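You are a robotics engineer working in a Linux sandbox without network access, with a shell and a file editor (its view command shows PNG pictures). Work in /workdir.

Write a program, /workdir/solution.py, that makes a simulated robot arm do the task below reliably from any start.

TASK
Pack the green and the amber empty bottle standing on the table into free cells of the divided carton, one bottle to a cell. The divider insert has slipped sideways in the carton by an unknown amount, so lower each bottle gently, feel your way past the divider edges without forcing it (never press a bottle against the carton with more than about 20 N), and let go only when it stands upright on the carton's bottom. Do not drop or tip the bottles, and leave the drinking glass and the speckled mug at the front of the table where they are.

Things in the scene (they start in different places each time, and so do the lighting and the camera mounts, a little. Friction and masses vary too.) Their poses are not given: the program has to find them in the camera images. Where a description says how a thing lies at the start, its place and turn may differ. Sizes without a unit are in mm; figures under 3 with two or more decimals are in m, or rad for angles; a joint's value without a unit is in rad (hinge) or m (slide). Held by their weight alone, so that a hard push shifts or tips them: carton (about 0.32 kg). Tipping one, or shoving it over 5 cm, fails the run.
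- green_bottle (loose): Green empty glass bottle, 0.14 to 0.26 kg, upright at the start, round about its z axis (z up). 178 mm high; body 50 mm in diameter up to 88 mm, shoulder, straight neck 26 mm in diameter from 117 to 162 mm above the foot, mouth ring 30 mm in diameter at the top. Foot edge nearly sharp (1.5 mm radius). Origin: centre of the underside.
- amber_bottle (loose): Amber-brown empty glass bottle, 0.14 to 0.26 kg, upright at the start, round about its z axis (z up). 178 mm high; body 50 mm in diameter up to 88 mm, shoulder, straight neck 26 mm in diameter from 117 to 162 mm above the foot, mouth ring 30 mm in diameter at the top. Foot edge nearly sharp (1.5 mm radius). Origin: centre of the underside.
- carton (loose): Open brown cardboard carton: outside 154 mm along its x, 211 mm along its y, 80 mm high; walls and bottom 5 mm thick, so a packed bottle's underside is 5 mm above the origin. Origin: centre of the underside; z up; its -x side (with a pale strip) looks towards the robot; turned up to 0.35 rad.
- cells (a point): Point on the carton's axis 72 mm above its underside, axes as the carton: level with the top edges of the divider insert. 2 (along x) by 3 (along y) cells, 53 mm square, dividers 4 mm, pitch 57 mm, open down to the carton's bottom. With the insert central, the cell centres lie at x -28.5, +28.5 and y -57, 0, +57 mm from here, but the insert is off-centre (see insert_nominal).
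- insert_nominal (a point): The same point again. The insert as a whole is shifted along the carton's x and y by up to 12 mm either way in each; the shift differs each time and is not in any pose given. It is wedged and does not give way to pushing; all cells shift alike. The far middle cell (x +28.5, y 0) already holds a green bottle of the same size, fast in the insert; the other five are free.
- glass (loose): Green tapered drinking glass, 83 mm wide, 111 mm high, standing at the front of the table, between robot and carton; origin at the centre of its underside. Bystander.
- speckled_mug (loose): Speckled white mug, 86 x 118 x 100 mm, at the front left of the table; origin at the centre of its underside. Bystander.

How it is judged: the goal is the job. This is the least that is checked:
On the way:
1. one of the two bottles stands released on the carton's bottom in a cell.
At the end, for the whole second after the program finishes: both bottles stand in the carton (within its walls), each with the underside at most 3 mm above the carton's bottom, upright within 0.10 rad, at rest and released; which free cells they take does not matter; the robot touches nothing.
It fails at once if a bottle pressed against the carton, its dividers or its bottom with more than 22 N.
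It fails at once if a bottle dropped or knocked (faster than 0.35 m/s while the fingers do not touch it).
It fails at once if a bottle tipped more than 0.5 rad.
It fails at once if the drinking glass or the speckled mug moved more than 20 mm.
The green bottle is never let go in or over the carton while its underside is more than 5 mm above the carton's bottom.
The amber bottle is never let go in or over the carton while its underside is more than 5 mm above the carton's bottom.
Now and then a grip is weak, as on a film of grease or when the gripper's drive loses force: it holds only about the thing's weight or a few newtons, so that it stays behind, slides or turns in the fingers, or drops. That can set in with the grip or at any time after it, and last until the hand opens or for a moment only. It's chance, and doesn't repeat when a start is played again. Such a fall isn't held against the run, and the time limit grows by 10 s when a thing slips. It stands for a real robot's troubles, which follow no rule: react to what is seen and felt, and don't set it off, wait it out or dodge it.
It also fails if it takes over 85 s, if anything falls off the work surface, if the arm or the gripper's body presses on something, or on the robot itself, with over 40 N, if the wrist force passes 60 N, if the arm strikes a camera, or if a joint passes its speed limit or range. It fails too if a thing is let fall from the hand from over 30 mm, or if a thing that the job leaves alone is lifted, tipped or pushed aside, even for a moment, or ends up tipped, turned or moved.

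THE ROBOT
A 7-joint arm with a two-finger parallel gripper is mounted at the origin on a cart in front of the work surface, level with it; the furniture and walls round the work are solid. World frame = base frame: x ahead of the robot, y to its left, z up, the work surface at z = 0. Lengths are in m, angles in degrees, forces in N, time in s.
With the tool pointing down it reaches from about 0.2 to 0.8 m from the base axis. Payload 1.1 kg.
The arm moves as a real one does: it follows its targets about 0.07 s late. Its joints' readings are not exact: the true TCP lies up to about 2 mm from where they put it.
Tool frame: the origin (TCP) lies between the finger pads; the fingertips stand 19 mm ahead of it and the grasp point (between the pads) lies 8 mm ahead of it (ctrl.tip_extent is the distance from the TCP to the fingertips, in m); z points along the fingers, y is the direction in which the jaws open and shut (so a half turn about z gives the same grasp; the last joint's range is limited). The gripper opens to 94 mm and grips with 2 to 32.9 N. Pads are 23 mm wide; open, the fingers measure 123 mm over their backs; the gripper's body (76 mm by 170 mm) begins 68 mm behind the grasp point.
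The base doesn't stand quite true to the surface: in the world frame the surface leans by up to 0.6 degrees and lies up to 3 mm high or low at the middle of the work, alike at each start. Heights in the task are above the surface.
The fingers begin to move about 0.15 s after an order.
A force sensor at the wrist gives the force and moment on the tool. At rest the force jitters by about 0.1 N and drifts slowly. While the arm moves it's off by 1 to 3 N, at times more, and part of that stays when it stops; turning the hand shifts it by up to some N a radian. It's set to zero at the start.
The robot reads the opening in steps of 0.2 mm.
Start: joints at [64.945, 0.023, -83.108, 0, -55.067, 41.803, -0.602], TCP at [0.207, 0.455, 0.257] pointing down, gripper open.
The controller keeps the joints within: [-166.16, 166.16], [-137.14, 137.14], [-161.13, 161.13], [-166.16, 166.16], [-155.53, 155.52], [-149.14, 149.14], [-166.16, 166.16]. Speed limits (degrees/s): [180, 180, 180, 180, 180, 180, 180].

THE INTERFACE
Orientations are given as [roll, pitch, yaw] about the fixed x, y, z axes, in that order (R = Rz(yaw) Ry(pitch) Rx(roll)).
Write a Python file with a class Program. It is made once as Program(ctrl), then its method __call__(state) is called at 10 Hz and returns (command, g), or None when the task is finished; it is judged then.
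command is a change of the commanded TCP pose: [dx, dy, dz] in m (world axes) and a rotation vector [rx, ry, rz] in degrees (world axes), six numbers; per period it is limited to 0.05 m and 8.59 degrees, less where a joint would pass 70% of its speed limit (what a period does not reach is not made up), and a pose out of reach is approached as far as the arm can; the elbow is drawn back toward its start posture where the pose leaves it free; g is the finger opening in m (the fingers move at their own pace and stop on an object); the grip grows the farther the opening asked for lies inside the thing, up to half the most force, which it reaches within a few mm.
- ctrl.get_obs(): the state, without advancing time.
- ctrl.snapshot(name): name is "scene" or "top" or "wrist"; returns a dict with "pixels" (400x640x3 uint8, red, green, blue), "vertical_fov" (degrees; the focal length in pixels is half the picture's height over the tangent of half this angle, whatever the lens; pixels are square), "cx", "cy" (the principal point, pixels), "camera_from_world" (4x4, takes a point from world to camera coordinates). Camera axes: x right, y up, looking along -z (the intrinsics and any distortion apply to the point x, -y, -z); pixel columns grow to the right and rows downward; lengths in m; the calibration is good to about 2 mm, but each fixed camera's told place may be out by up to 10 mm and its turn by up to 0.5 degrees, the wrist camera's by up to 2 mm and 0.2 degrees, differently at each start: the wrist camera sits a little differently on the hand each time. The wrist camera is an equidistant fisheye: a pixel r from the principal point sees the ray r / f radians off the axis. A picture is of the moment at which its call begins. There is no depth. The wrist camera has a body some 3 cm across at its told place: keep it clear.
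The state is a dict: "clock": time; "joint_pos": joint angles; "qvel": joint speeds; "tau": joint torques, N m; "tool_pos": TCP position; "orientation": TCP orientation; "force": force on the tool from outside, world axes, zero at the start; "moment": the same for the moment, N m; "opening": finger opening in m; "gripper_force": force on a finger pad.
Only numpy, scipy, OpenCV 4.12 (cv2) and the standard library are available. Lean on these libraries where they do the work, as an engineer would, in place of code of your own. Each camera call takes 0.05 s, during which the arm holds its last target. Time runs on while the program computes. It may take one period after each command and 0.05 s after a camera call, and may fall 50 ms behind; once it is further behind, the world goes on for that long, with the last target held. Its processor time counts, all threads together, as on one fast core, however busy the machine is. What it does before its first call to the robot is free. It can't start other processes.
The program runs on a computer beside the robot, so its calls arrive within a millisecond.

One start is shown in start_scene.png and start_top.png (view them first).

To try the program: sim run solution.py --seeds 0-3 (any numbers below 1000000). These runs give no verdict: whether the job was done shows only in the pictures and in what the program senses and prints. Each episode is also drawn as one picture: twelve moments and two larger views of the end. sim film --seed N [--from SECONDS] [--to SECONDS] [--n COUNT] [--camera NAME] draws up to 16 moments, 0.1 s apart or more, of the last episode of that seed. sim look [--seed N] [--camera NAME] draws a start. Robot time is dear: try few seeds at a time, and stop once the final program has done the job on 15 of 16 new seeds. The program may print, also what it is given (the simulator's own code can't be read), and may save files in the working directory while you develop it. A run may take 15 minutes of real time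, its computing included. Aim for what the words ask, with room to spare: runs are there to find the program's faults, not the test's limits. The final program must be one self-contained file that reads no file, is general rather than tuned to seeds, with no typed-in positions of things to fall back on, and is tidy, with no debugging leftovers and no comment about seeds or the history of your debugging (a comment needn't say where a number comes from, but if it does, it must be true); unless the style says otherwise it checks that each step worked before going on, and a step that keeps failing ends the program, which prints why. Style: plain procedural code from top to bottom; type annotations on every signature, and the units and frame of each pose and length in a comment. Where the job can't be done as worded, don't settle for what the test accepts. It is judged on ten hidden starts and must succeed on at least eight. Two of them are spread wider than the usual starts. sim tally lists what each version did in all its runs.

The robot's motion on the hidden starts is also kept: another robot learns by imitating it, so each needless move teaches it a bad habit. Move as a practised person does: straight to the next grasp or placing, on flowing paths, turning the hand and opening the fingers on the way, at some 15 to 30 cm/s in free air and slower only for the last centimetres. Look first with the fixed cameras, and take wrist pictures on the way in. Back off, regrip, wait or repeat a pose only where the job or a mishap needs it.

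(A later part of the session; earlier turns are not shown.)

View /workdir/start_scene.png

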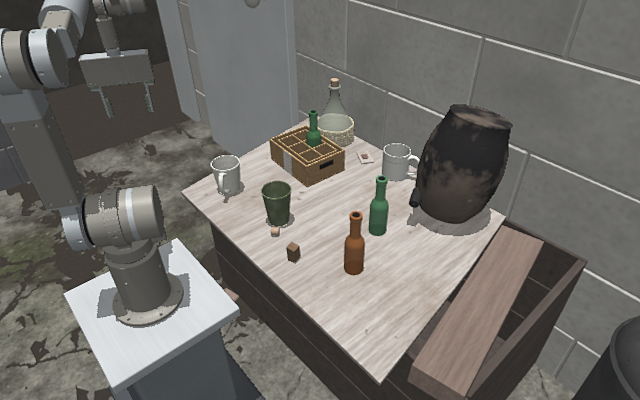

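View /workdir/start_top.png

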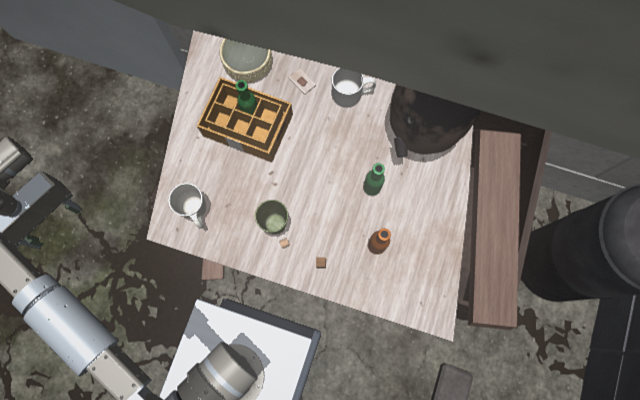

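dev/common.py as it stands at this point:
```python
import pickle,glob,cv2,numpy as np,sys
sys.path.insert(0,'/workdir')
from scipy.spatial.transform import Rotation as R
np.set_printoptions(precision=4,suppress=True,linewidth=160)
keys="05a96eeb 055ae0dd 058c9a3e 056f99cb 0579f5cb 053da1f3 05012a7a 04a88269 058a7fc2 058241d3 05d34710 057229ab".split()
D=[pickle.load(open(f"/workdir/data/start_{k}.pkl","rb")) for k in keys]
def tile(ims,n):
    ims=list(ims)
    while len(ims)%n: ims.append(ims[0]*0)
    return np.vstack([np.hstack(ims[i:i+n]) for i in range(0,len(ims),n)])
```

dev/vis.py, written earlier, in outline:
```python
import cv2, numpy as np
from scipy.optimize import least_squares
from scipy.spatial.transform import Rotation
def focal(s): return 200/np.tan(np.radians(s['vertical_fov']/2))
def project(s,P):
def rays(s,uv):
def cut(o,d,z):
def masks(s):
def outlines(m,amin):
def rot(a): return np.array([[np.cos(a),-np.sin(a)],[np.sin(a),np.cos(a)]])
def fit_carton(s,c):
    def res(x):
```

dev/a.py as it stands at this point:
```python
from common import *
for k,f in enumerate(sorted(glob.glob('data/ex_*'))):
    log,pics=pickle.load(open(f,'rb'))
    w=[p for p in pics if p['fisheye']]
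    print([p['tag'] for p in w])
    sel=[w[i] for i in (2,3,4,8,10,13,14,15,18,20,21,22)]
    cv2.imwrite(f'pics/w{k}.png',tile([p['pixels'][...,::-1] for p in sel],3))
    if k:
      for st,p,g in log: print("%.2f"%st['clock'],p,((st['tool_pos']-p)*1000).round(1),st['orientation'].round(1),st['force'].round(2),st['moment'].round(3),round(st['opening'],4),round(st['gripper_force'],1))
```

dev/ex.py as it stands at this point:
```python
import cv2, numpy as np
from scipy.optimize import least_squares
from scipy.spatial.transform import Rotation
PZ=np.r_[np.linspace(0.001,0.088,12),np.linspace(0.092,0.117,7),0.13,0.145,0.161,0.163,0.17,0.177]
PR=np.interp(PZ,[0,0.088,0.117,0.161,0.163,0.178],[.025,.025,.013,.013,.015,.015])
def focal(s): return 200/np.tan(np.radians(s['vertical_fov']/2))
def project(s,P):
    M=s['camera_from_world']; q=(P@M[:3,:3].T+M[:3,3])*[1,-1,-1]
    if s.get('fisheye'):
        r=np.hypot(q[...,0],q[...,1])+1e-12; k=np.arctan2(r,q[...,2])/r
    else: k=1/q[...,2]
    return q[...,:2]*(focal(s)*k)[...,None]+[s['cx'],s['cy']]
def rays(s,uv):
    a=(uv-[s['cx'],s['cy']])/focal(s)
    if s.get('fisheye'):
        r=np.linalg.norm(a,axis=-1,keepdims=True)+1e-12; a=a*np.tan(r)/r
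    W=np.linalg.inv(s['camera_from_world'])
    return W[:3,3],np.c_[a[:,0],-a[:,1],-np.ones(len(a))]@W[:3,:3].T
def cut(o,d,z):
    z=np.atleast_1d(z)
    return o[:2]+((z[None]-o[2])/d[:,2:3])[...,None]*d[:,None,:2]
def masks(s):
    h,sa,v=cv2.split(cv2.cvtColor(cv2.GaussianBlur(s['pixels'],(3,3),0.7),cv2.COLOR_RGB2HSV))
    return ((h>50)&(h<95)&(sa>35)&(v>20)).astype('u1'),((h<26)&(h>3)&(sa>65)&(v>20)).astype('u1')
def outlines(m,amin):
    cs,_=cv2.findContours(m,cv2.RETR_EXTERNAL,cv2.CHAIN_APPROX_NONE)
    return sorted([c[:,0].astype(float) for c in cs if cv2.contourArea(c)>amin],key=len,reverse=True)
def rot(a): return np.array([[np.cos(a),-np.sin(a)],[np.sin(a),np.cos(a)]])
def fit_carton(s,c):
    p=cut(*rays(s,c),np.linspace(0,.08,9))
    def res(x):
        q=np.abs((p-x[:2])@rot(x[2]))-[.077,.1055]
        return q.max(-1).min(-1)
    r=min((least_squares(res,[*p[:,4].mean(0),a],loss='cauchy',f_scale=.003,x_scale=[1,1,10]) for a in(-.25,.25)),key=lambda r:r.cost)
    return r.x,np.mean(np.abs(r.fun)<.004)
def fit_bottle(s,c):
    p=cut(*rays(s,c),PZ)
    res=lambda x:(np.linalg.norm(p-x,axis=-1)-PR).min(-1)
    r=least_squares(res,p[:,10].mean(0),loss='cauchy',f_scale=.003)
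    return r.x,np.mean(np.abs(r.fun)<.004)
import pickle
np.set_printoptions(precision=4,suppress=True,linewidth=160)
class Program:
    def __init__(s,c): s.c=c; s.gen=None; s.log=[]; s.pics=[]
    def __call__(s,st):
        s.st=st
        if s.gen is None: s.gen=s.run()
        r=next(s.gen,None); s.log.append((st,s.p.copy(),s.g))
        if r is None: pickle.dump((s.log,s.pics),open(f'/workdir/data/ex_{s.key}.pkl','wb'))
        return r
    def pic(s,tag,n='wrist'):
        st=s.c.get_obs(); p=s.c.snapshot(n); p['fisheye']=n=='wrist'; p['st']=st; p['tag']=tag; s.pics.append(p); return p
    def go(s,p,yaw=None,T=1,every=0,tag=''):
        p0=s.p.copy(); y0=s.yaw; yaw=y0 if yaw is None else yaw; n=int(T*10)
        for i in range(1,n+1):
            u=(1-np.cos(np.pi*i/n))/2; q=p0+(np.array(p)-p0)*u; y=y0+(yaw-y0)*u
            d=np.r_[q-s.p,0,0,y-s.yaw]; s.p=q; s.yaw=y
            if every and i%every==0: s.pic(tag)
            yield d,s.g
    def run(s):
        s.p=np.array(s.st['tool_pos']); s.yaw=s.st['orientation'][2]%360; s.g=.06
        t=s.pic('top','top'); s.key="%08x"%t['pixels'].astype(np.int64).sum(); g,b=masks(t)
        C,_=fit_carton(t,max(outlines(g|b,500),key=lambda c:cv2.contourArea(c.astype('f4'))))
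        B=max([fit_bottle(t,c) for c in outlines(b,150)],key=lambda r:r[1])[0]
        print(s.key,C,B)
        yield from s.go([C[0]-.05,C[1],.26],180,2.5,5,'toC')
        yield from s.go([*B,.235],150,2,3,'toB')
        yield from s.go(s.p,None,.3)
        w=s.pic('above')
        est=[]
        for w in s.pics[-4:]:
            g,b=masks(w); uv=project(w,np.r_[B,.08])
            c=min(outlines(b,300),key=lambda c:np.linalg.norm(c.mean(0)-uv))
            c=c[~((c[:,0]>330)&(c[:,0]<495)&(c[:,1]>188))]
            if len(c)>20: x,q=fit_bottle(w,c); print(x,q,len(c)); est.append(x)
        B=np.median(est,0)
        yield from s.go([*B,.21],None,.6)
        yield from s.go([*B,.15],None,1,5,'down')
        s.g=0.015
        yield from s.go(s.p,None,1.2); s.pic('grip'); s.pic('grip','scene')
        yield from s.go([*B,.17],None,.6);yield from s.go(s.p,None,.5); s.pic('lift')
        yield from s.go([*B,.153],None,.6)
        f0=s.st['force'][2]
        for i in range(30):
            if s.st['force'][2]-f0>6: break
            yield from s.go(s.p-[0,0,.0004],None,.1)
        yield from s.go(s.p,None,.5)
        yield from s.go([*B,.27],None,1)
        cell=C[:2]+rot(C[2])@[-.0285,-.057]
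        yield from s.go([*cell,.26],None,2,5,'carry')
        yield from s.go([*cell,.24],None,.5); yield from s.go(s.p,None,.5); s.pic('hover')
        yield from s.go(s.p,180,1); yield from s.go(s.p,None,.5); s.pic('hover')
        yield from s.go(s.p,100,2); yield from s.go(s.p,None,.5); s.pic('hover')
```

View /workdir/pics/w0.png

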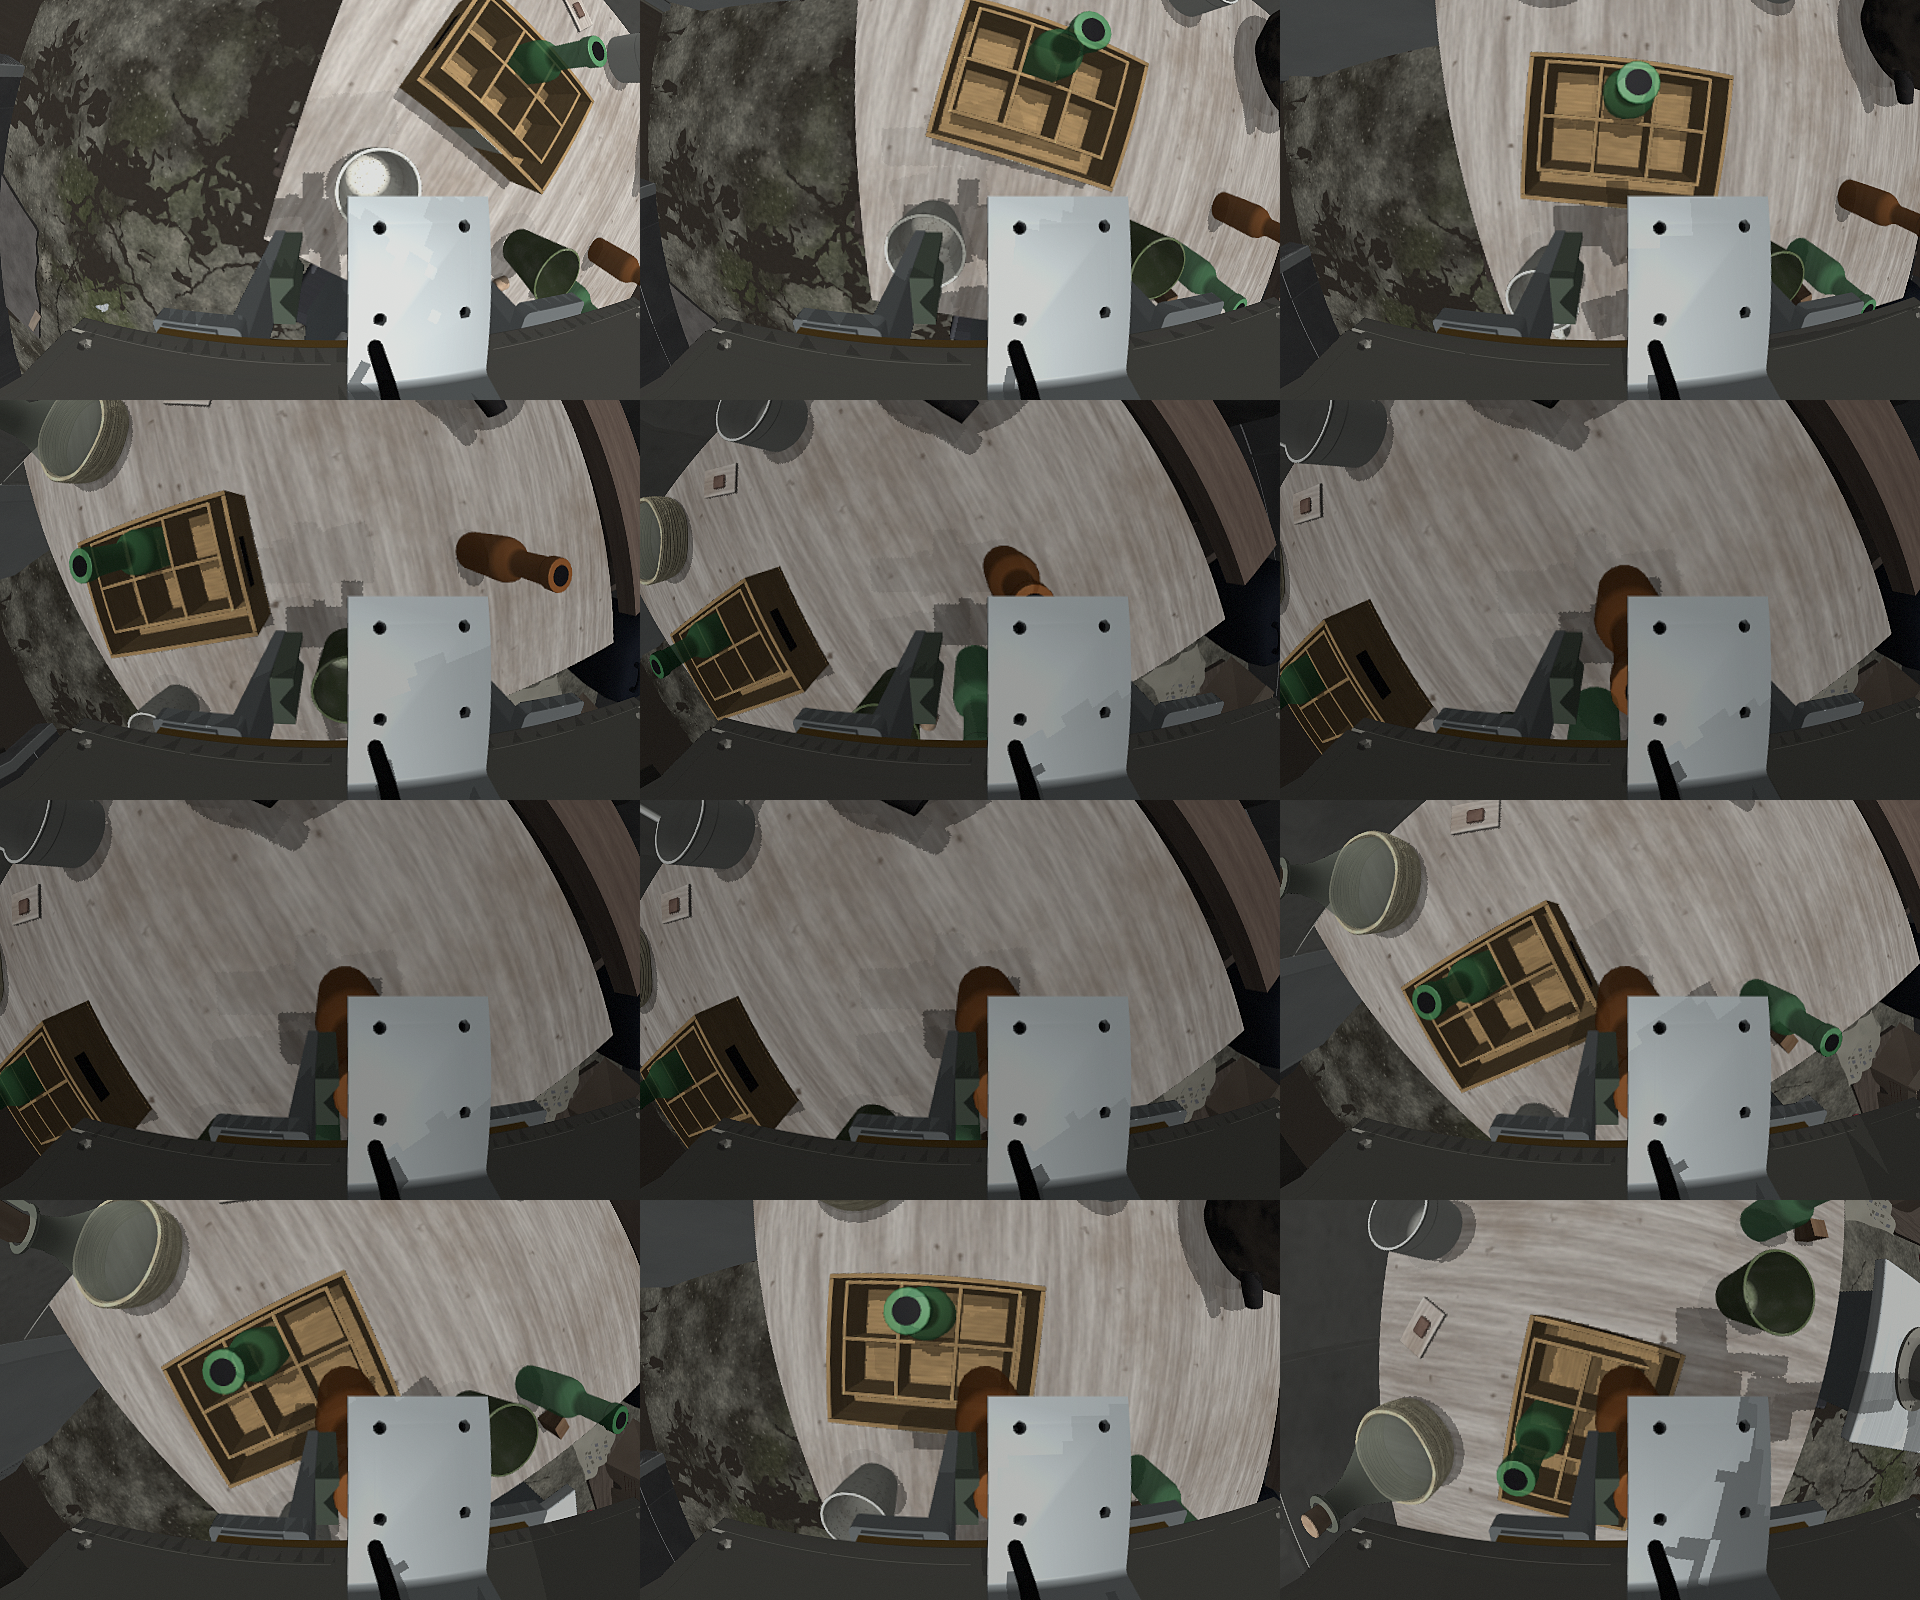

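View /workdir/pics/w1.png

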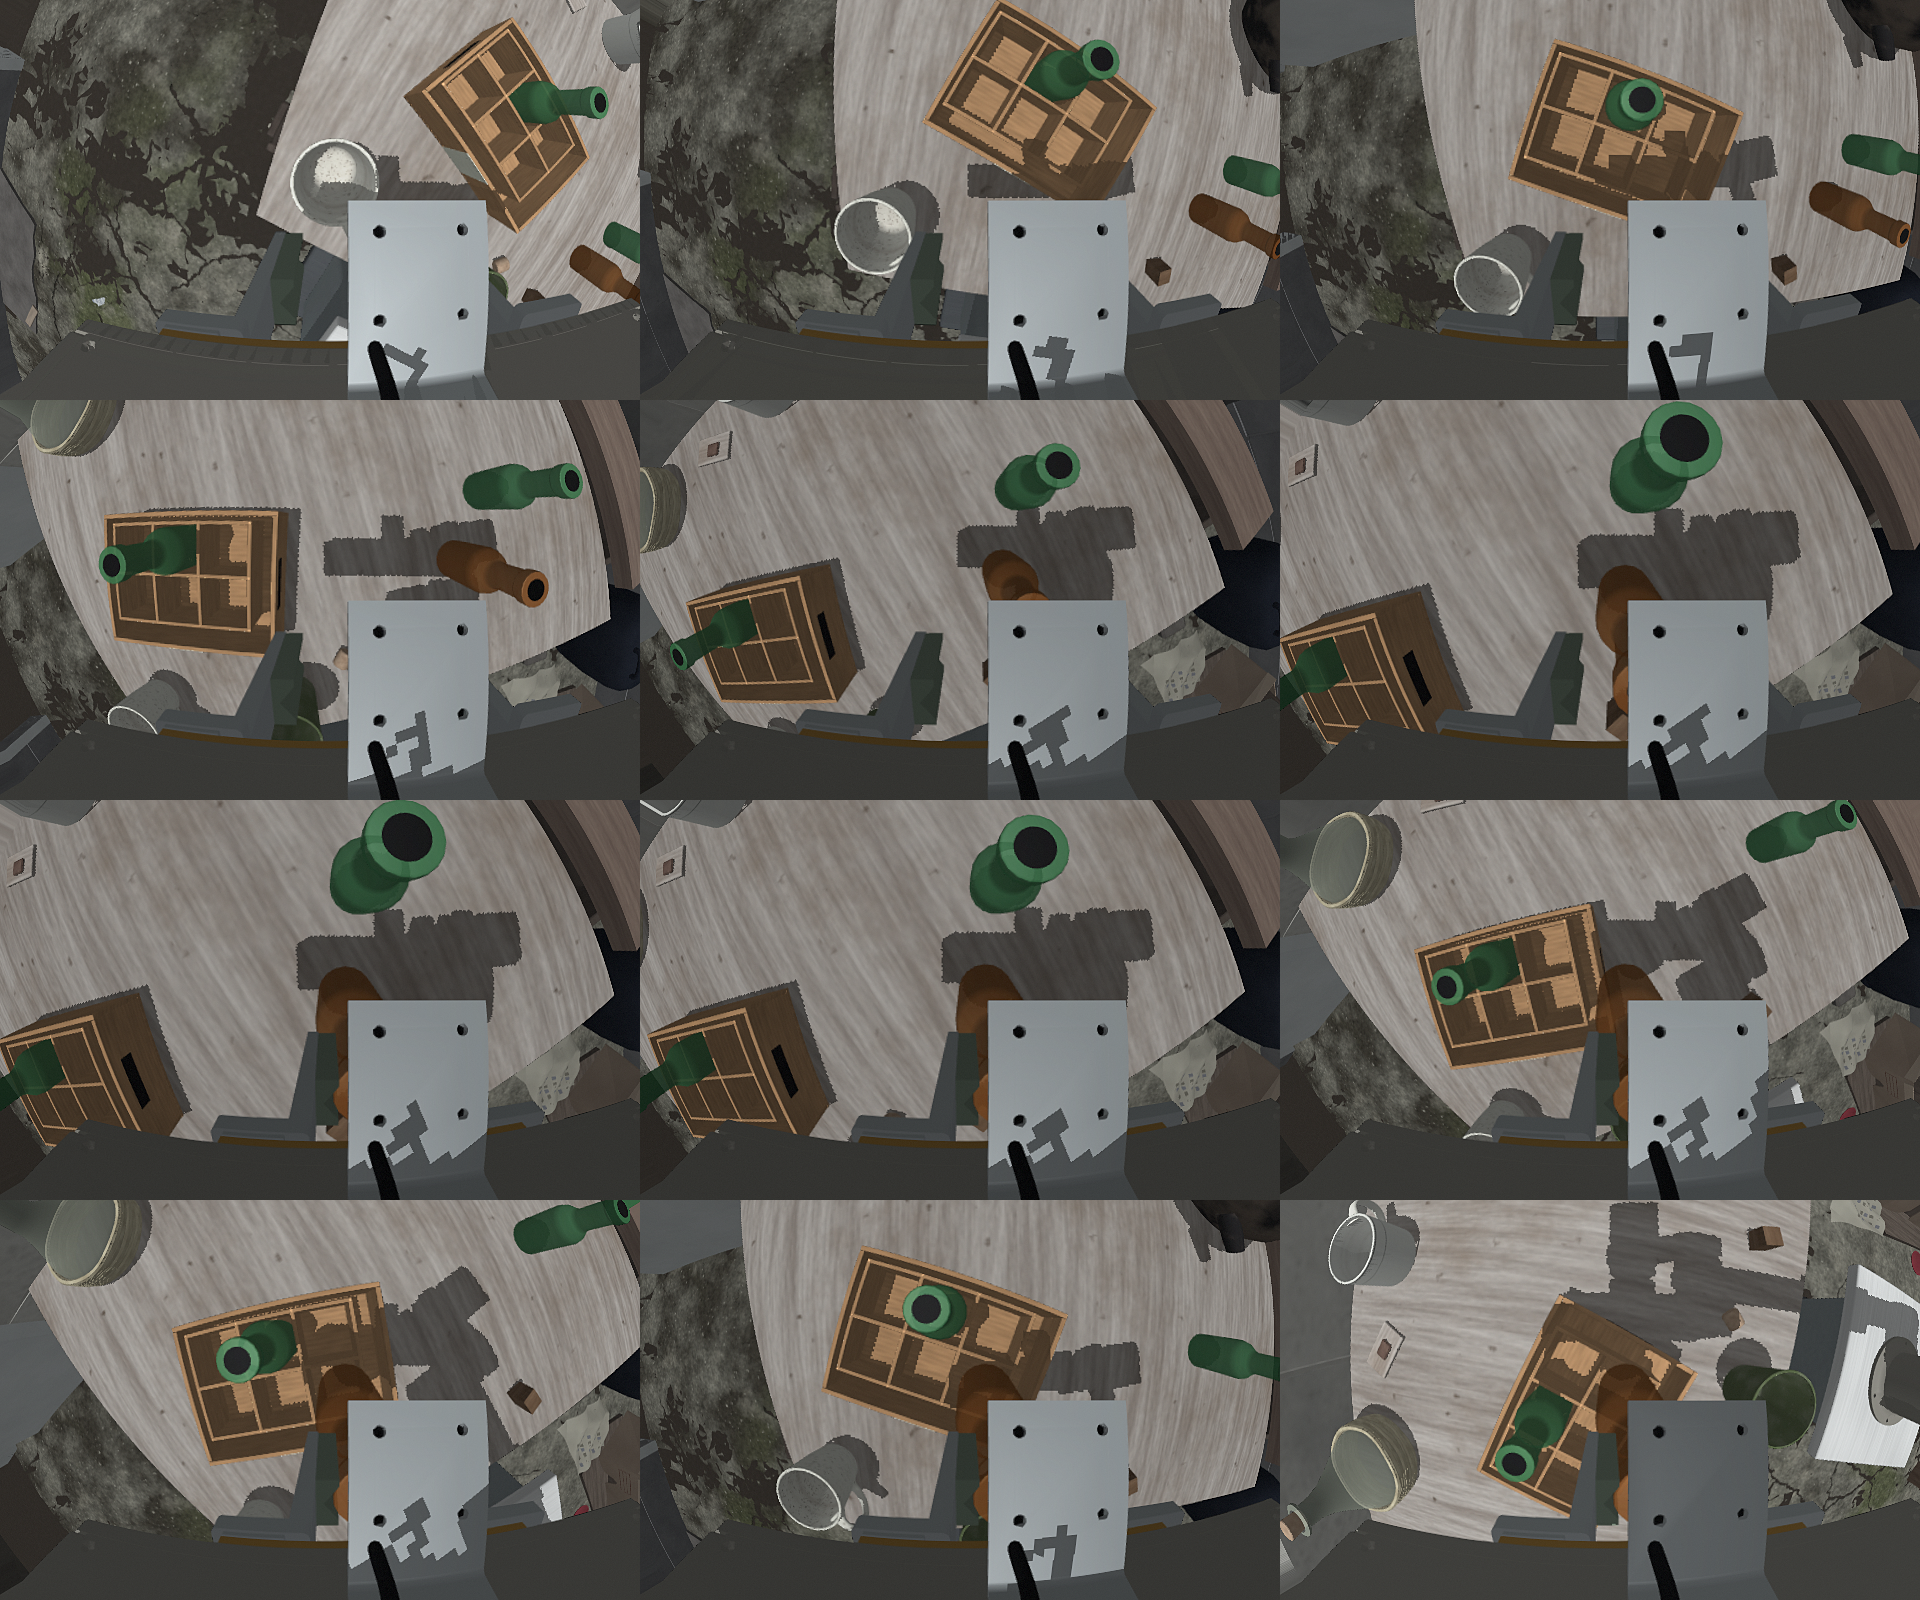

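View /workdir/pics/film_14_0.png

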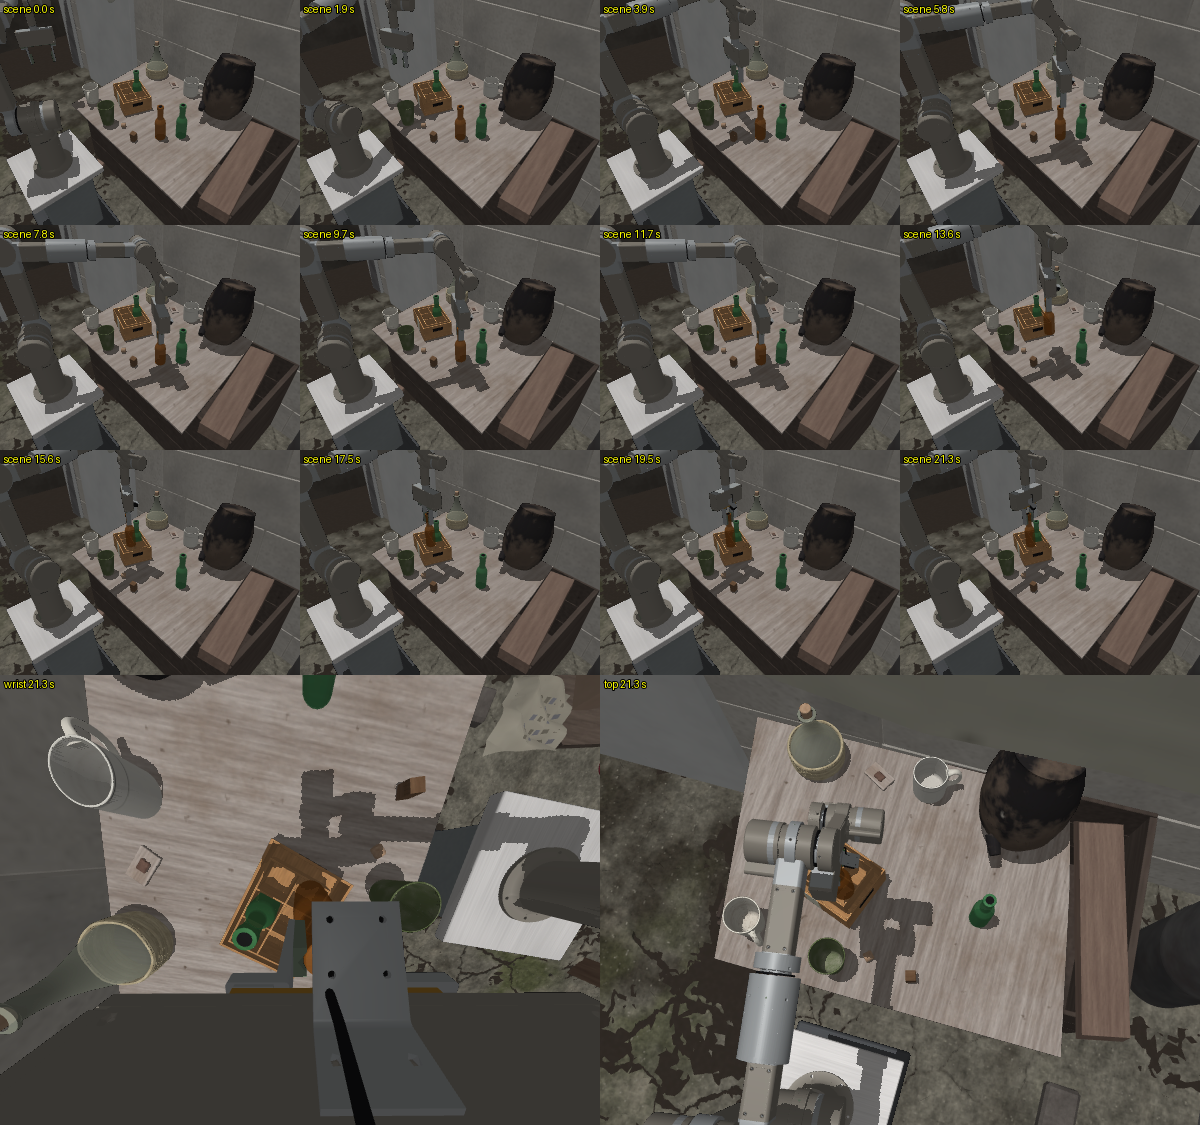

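```bash
cd /workdir; cat > dev/a.py <<'E'
from common import *
ims=[]
for k,f in enumerate(sorted(glob.glob('data/ex_*'))):
    log,pics=pickle.load(open(f,'rb'))
    w=[p for p in pics if p['fisheye']]
    for i in (14,21):
        p=w[i]['pixels'][140:350,270:400]; h=cv2.cvtColor(cv2.GaussianBlur(p,(0,0),.8),cv2.COLOR_RGB2HSV)
        ims+= [cv2.resize(x,None,fx=2,fy=2,interpolation=cv2.INTER_CUBIC) for x in [cv2.convertScaleAbs(p[...,::-1],alpha=1.8),cv2.applyColorMap(np.clip(h[...,0].astype(int)*10,0,255).astype('u1'),cv2.COLORMAP_JET),cv2.applyColorMap(h[...,1],cv2.COLORMAP_JET)]]
    if k==0:
      for st,p,g in log[66:112]: print("%.2f"%st['clock'],p,((st['tool_pos']-p)*1000).round(1),st['force'].round(2),st['moment'].round(3),round(st['opening'],4),round(st['gripper_force'],1))
cv2.imwrite('pics/a.png',tile(ims,6))
cv2.imwrite('pics/b.png',cv2.resize(np.hstack([cv2.convertScaleAbs(D[2]['wrist']['pixels'][215:345,190:320,::-1],alpha=1.5),cv2.convertScaleAbs(w[13]['pixels'][215:345,230:360,::-1],alpha=2.5),cv2.convertScaleAbs(w[15]['pixels'][215:345,230:360,::-1],alpha=2.5)]),None,fx=4,fy=4,interpolation=cv2.INTER_CUBIC))
from vis import *
s=dict(D[2]['wrist'],fisheye=True); st=D[2]['st']; Rm=R.from_euler('xyz',st['orientation'],degrees=True).as_matrix()
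for z in (.019,.008,0,-.01,-.02,-.03,-.04): print(z,(project(s,st['tool_pos']+np.array([[-.0115,.047,z],[.0115,.047,z]])@Rm.T)-[190,215]).ravel()*4)
E
python3 dev/a.py
```

View /workdir/pics/a.png

View /workdir/pics/b.png

```text
7.35 [ 0.5067 -0.1982  0.15  ] [0.3 0.4 0.9] [-0.2  -1.07  0.29] [-0.013  0.001 -0.027] 0.0556 0.0
7.45 [ 0.5067 -0.1982  0.15  ] [0.3 0.4 0.9] [-0.16 -1.07  0.36] [-0.022  0.001 -0.043] 0.0378 0.0
7.55 [ 0.5067 -0.1982  0.15  ] [0.3 0.4 0.9] [ 0.33 -1.51 -0.9 ] [-0.08  -0.012 -0.034] 0.0255 16.3
7.65 [ 0.5067 -0.1982  0.15  ] [0.3 0.4 0.9] [ 0.15 -1.08 -0.13] [-0.051  0.004 -0.046] 0.0255 16.3
7.75 [ 0.5067 -0.1982  0.15  ] [0.4 0.4 0.9] [ 0.24 -1.13 -0.06] [-0.05   0.001 -0.039] 0.0255 16.3
7.85 [ 0.5067 -0.1982  0.15  ] [0.3 0.4 0.9] [ 0.17 -1.05 -0.04] [-0.065  0.001 -0.049] 0.0255 16.3
7.95 [ 0.5067 -0.1982  0.15  ] [0.3 0.4 0.9] [ 0.15 -1.19  0.06] [-0.042 -0.004 -0.041] 0.0255 16.3
8.05 [ 0.5067 -0.1982  0.15  ] [0.3 0.4 0.9] [ 0.18 -1.07  0.03] [-0.055  0.001 -0.04 ] 0.0255 16.3
8.15 [ 0.5067 -0.1982  0.15  ] [0.3 0.4 0.9] [ 0.15 -1.1   0.  ] [-0.054 -0.006 -0.034] 0.0255 16.3
8.25 [ 0.5067 -0.1982  0.15  ] [0.3 0.4 0.9] [ 0.23 -1.05 -0.07] [-0.05  -0.008 -0.047] 0.0255 16.3
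8.35 [ 0.5067 -0.1982  0.1513] [ 0.3  0.4 -0.4] [ 0.16 -1.17 -0.05] [-0.046  0.009 -0.045] 0.0255 16.3
8.55 [ 0.5067 -0.1982  0.155 ] [ 0.3  0.4 -4.1] [ 0.14 -1.2  -0.11] [-0.062  0.005 -0.039] 0.0255 16.3
8.65 [ 0.5067 -0.1982  0.16  ] [ 0.3  0.4 -9.1] [ 0.69 -1.23 -0.04] [-0.07  -0.052 -0.038] 0.0255 16.3
8.75 [ 0.5067 -0.1982  0.165 ] [ -1.7   1.2 -13.7] [-0.24 -0.9  -1.92] [ 0.01   0.035 -0.027] 0.0255 16.6
8.85 [ 0.5067 -0.1982  0.1687] [ -2.4   1.5 -13.6] [-0.42 -1.2  -2.2 ] [-0.018  0.024 -0.038] 0.0255 16.5
8.95 [ 0.5067 -0.1982  0.17  ] [-1.1  1.  -8.2] [-0.56 -0.29 -2.03] [-0.014 -0.011 -0.015] 0.0255 16.5
9.05 [ 0.5067 -0.1982  0.17  ] [-0.   0.6 -2.5] [ 0.39 -1.2  -1.8 ] [-0.018 -0.009 -0.025] 0.0255 16.5
9.15 [ 0.5067 -0.1982  0.17  ] [ 0.2  0.5 -0.3] [ 0.07 -0.96 -2.04] [-0.032  0.007 -0.041] 0.0255 16.5
9.25 [ 0.5067 -0.1982  0.17  ] [0.1 0.5 0.1] [ 0.1  -1.31 -2.49] [-0.024  0.014 -0.045] 0.0255 16.5
9.35 [ 0.5067 -0.1982  0.17  ] [0.  0.5 0.2] [ 0.38 -1.34 -2.65] [-0.034  0.01  -0.049] 0.0255 16.5
9.45 [ 0.5067 -0.1982  0.17  ] [0.1 0.5 0.4] [ 0.3  -1.39 -2.61] [-0.028  0.009 -0.053] 0.0255 16.5
9.55 [ 0.5067 -0.1982  0.1689] [0.  0.5 1.6] [ 0.14 -1.41 -2.49] [-0.028  0.004 -0.055] 0.0255 16.5
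9.70 [ 0.5067 -0.1982  0.1658] [0.  0.5 4.7] [ 0.4  -1.51 -2.48] [-0.039  0.003 -0.053] 0.0255 16.5
9.80 [ 0.5067 -0.1982  0.1615] [0.1 0.5 9. ] [ 0.23 -1.46 -2.29] [-0.02   0.034 -0.048] 0.0255 16.5
9.90 [ 0.5067 -0.1982  0.1573] [ 1.6 -0.1 13.2] [ 0.44 -0.64 -1.6 ] [-0.029 -0.04  -0.042] 0.0255 16.5
10.00 [ 0.5067 -0.1982  0.1541] [ 1.9 -0.2 13.2] [ 0.02 -0.69 -2.59] [-0.002  0.014 -0.03 ] 0.0255 16.5
10.10 [ 0.5067 -0.1982  0.153 ] [1.3 0.  9.2] [-0.   -0.42 -1.37] [-0.011  0.01  -0.026] 0.0255 16.5
10.20 [ 0.5067 -0.1982  0.1526] [0.5 0.3 4.7] [ 0.27 -1.32 -2.26] [-0.006  0.006 -0.048] 0.0255 16.5
10.30 [ 0.5067 -0.1982  0.1522] [0.3 0.4 2.8] [ 0.32 -1.29 -2.33] [-0.015  0.009 -0.046] 0.0255 16.5
10.40 [ 0.5067 -0.1982  0.1518] [0.4 0.4 2.4] [-0.27 -1.14 -2.18] [-0.018  0.003 -0.039] 0.0255 16.5
10.50 [ 0.5067 -0.1982  0.1514] [0.4 0.4 2. ] [ 0.07 -0.78 -1.92] [-0.011  0.004 -0.035] 0.0255 16.5
10.60 [ 0.5067 -0.1982  0.151 ] [0.3 0.4 1.8] [ 0.02 -1.17 -1.97] [-0.003  0.003 -0.036] 0.0255 16.5
10.70 [ 0.5067 -0.1982  0.1506] [0.3 0.4 1.6] [ 0.02 -1.23 -1.9 ] [-0.011  0.008 -0.032] 0.0255 16.5
10.80 [ 0.5067 -0.1982  0.1502] [0.2 0.5 1.5] [-0.34 -1.06 -2.15] [-0.013  0.004 -0.029] 0.0255 16.5
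10.90 [ 0.5067 -0.1982  0.1498] [0.2 0.5 1.5] [-0.19 -1.23 -1.76] [-0.01   0.004 -0.032] 0.0255 16.5
11.00 [ 0.5067 -0.1982  0.1494] [0.3 0.4 1.5] [-0.12 -1.05 -0.62] [-0.01   0.    -0.038] 0.0255 16.6
11.10 [ 0.5067 -0.1982  0.149 ] [0.4 0.4 1.9] [-0.52 -0.89 -0.78] [ 0.017  0.08  -0.046] 0.0255 16.7
11.20 [ 0.5067 -0.1982  0.1486] [0.6 0.3 2.3] [-0.09 -0.66  2.47] [ 0.051  0.079 -0.048] 0.0255 16.7
11.30 [ 0.5067 -0.1982  0.1486] [0.8 0.3 2.3] [-0.67 -0.41  4.62] [ 0.115  0.174 -0.05 ] 0.0255 16.9
11.40 [ 0.5067 -0.1982  0.1486] [0.9 0.2 2.3] [-1.06 -0.18  6.32] [ 0.147  0.278 -0.042] 0.0255 16.8
11.50 [ 0.5067 -0.1982  0.1486] [0.9 0.2 2.3] [-1.1  -0.21  6.11] [ 0.139  0.278 -0.052] 0.0255 16.8
11.60 [ 0.5067 -0.1982  0.1486] [0.9 0.2 2.3] [-1.14 -0.12  6.22] [ 0.138  0.271 -0.056] 0.0255 16.8
11.70 [ 0.5067 -0.1982  0.1486] [0.9 0.2 2.3] [-0.98 -0.1   6.31] [ 0.129  0.268 -0.04 ] 0.0255 16.8
11.80 [ 0.5067 -0.1982  0.1516] [ 0.9  0.2 -0.7] [-0.88 -0.14  6.36] [ 0.133  0.286 -0.04 ] 0.0255 16.8
11.90 [ 0.5067 -0.1982  0.1602] [ 0.9  0.2 -9.3] [-1.13 -0.11  6.26] [ 0.139  0.27  -0.048] 0.0255 16.8
12.00 [ 0.5067 -0.1982  0.1736] [  0.2   0.5 -22.7] [ 0.15 -1.48 -0.81] [-0.047 -0.126 -0.028] 0.0255 16.4
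0.019 [321.54    53.7615 331.8829 207.7792]
0.008 [306.3646  84.1218 318.6387 245.6578]
0 [294.0877 108.8044 308.0694 276.059 ]
-0.01 [277.0305 143.2813 293.6037 317.923 ]
-0.02 [257.7593 182.4948 277.5701 364.6784]
-0.03 [235.8739 227.3728 259.7626 417.058 ]
-0.04 [210.895  279.0568 239.9585 475.8918]
```

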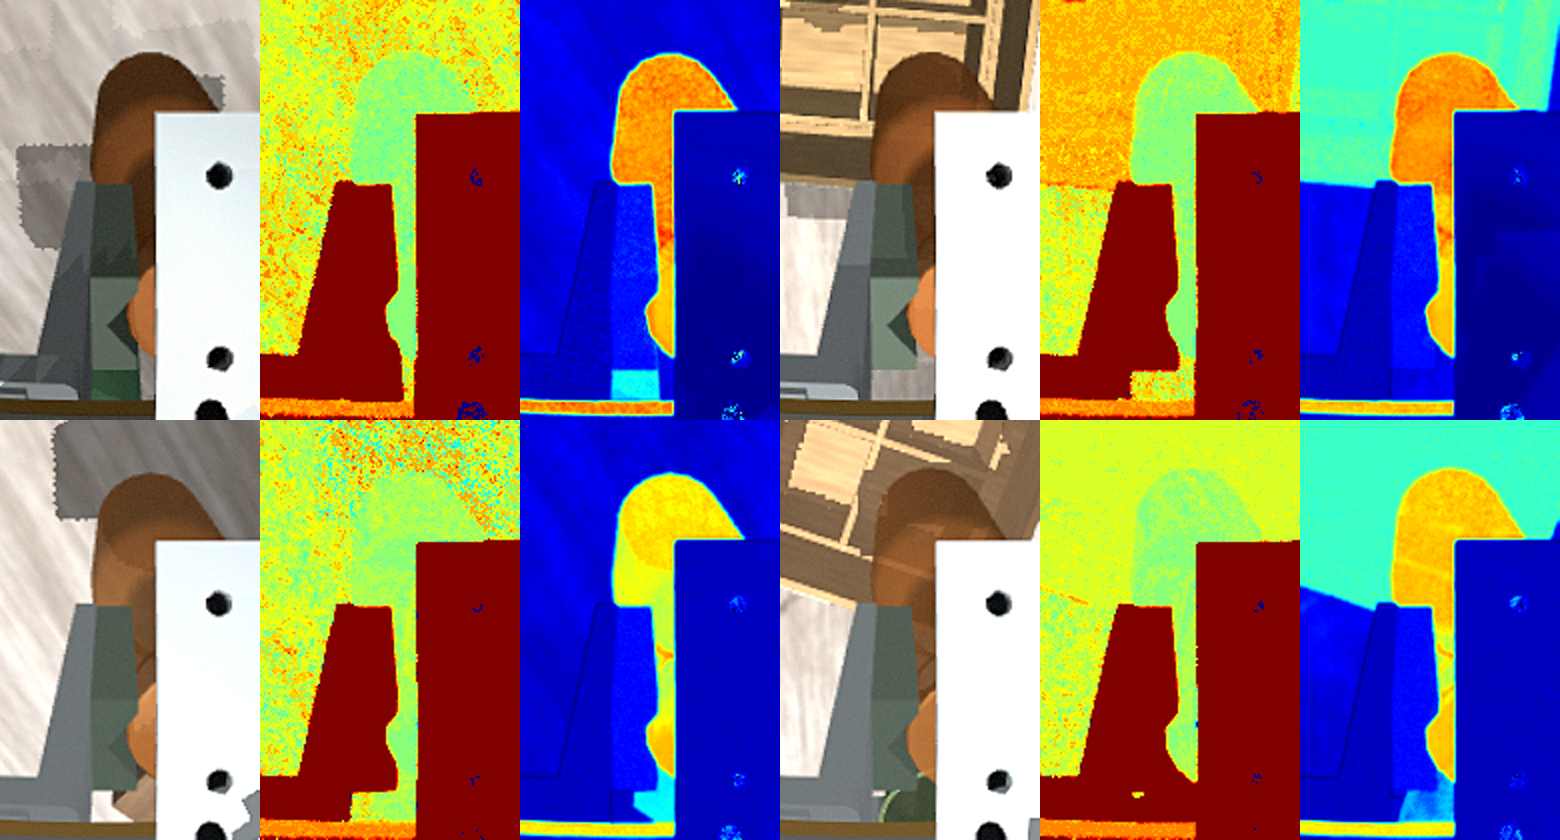

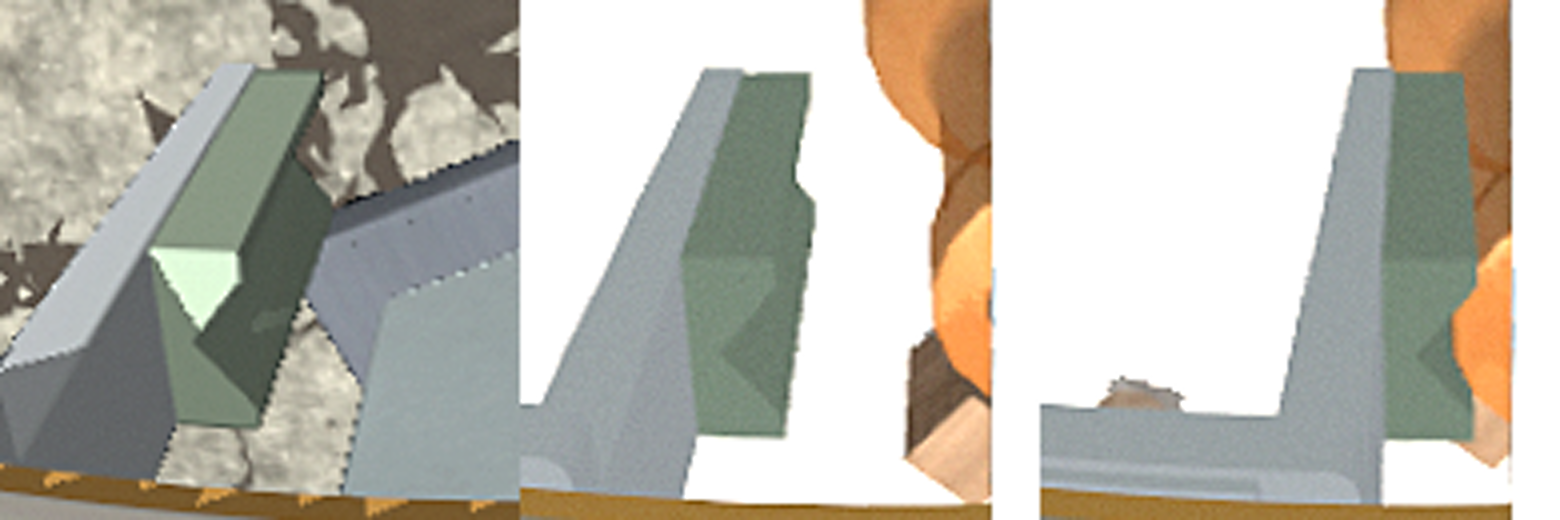

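```bash
cd /workdir; python3 - <<'E'
s=open('dev/ex.py').read()
i=s.index("        yield from s.go([*B,.15],None,1,5,'down')")
s=s[:i].replace("ex_{s.key}","ey_{s.key}")+'''        for z in (.18,.165,.14,.135,.131,.128,.125,.122):
            s.g=.05
            yield from s.go(s.p,None,.4)
            yield from s.go([*B,z],None,.8); yield from s.go(s.p,None,.3)
            f=s.st['force'].copy()
            s.g=.01
            yield from s.go(s.p,None,.7); s.pic('g')
            print(z,s.st['tool_pos'],s.st['opening'],s.st['gripper_force'],f,s.st['force']-f)
        s.g=.05
        yield from s.go(s.p,None,.4)
'''
open('dev/ey.py','w').write(s)
E
sim run dev/ey.py --seeds 6
cat > dev/a.py <<'E'
from common import *
from vis import *
log,pics=pickle.load(open(glob.glob('data/ey_*')[0],'rb'))
ims=[cv2.resize(cv2.convertScaleAbs(p['pixels'][150:360,270:390,::-1],alpha=2.5),None,fx=3,fy=3,interpolation=cv2.INTER_CUBIC) for p in pics if p['tag']=='g']
cv2.imwrite('pics/a.png',tile(ims,4))
# profile from side views
s=[p for p in pics if p['tag']=='toB'][3]
cv2.imwrite('pics/b.png',np.hstack([cv2.resize(cv2.convertScaleAbs(s['pixels'][100:220,440:600,::-1],alpha=2),None,fx=5,fy=5,interpolation=cv2.INTER_CUBIC),cv2.resize(D[2]['scene']['pixels'][250:350,340:420,::-1],None,fx=6,fy=6,interpolation=cv2.INTER_CUBIC)]))
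E
python3 dev/a.py
```

View /workdir/pics/a.png

View /workdir/pics/b.png

```text
seed 6: ran (25.75 s)
  peaks (forces smoothed over 0.04 s; joint_speed as a share of its limit): {'wrist_N': 2.3, 'joint_speed': 0.18}
  printed:
    05012e5f [ 0.5838  0.177  -0.0956] [ 0.5094 -0.2002]
    [ 0.5074 -0.2002] 1.0 269
    [ 0.5069 -0.1989] 1.0 208
    [ 0.5066 -0.1975] 1.0 109
    [ 0.5063 -0.1969] 1.0 128
    0.18 [ 0.5069 -0.1977  0.1807] 0.029303999999999997 16.449990255350713 [ 0.2177 -1.1124  0.3225] [-0.0599  0.1296 -0.4639]
    0.165 [ 0.507  -0.1978  0.1657] 0.028314 16.449937547983495 [ 0.4849 -1.5398  0.2146] [-0.11    0.0223  0.0672]
    0.14 [ 0.5069 -0.1977  0.1406] 0.025542 16.377347884697357 [ 0.1415 -0.9469  0.2545] [ 0.0283 -0.0304  0.2304]
    0.135 [ 0.507  -0.1978  0.1358] 0.025542 16.602642725234816 [ 0.1368 -1.2693  0.0136] [-0.0107  0.1949  0.2444]
    0.131 [ 0.5068 -0.1981  0.1317] 0.026729999999999997 15.197711477230769 [ 0.2201 -1.1736  0.2249] [-0.0272  0.1914 -2.3462]
    0.128 [ 0.5069 -0.1981  0.1288] 0.028512 17.764933047874365 [ 0.0324 -0.8388  0.3191] [-0.1521  0.3013  2.173 ]
    0.125 [ 0.5068 -0.1976  0.1255] 0.03267 13.572773948544636 [ 0.1535 -1.218   0.2455] [-0.3389  0.0169 -0.7489]
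    0.122 [ 0.5068 -0.1976  0.1225] 0.036629999999999996 13.554860810399987 [-0.1689 -0.8906  0.3507] [ 0.3779 -0.0003 -1.0676]
seed 6 drawn, picture: /workdir/pics/film_15_6.png
1 run
```

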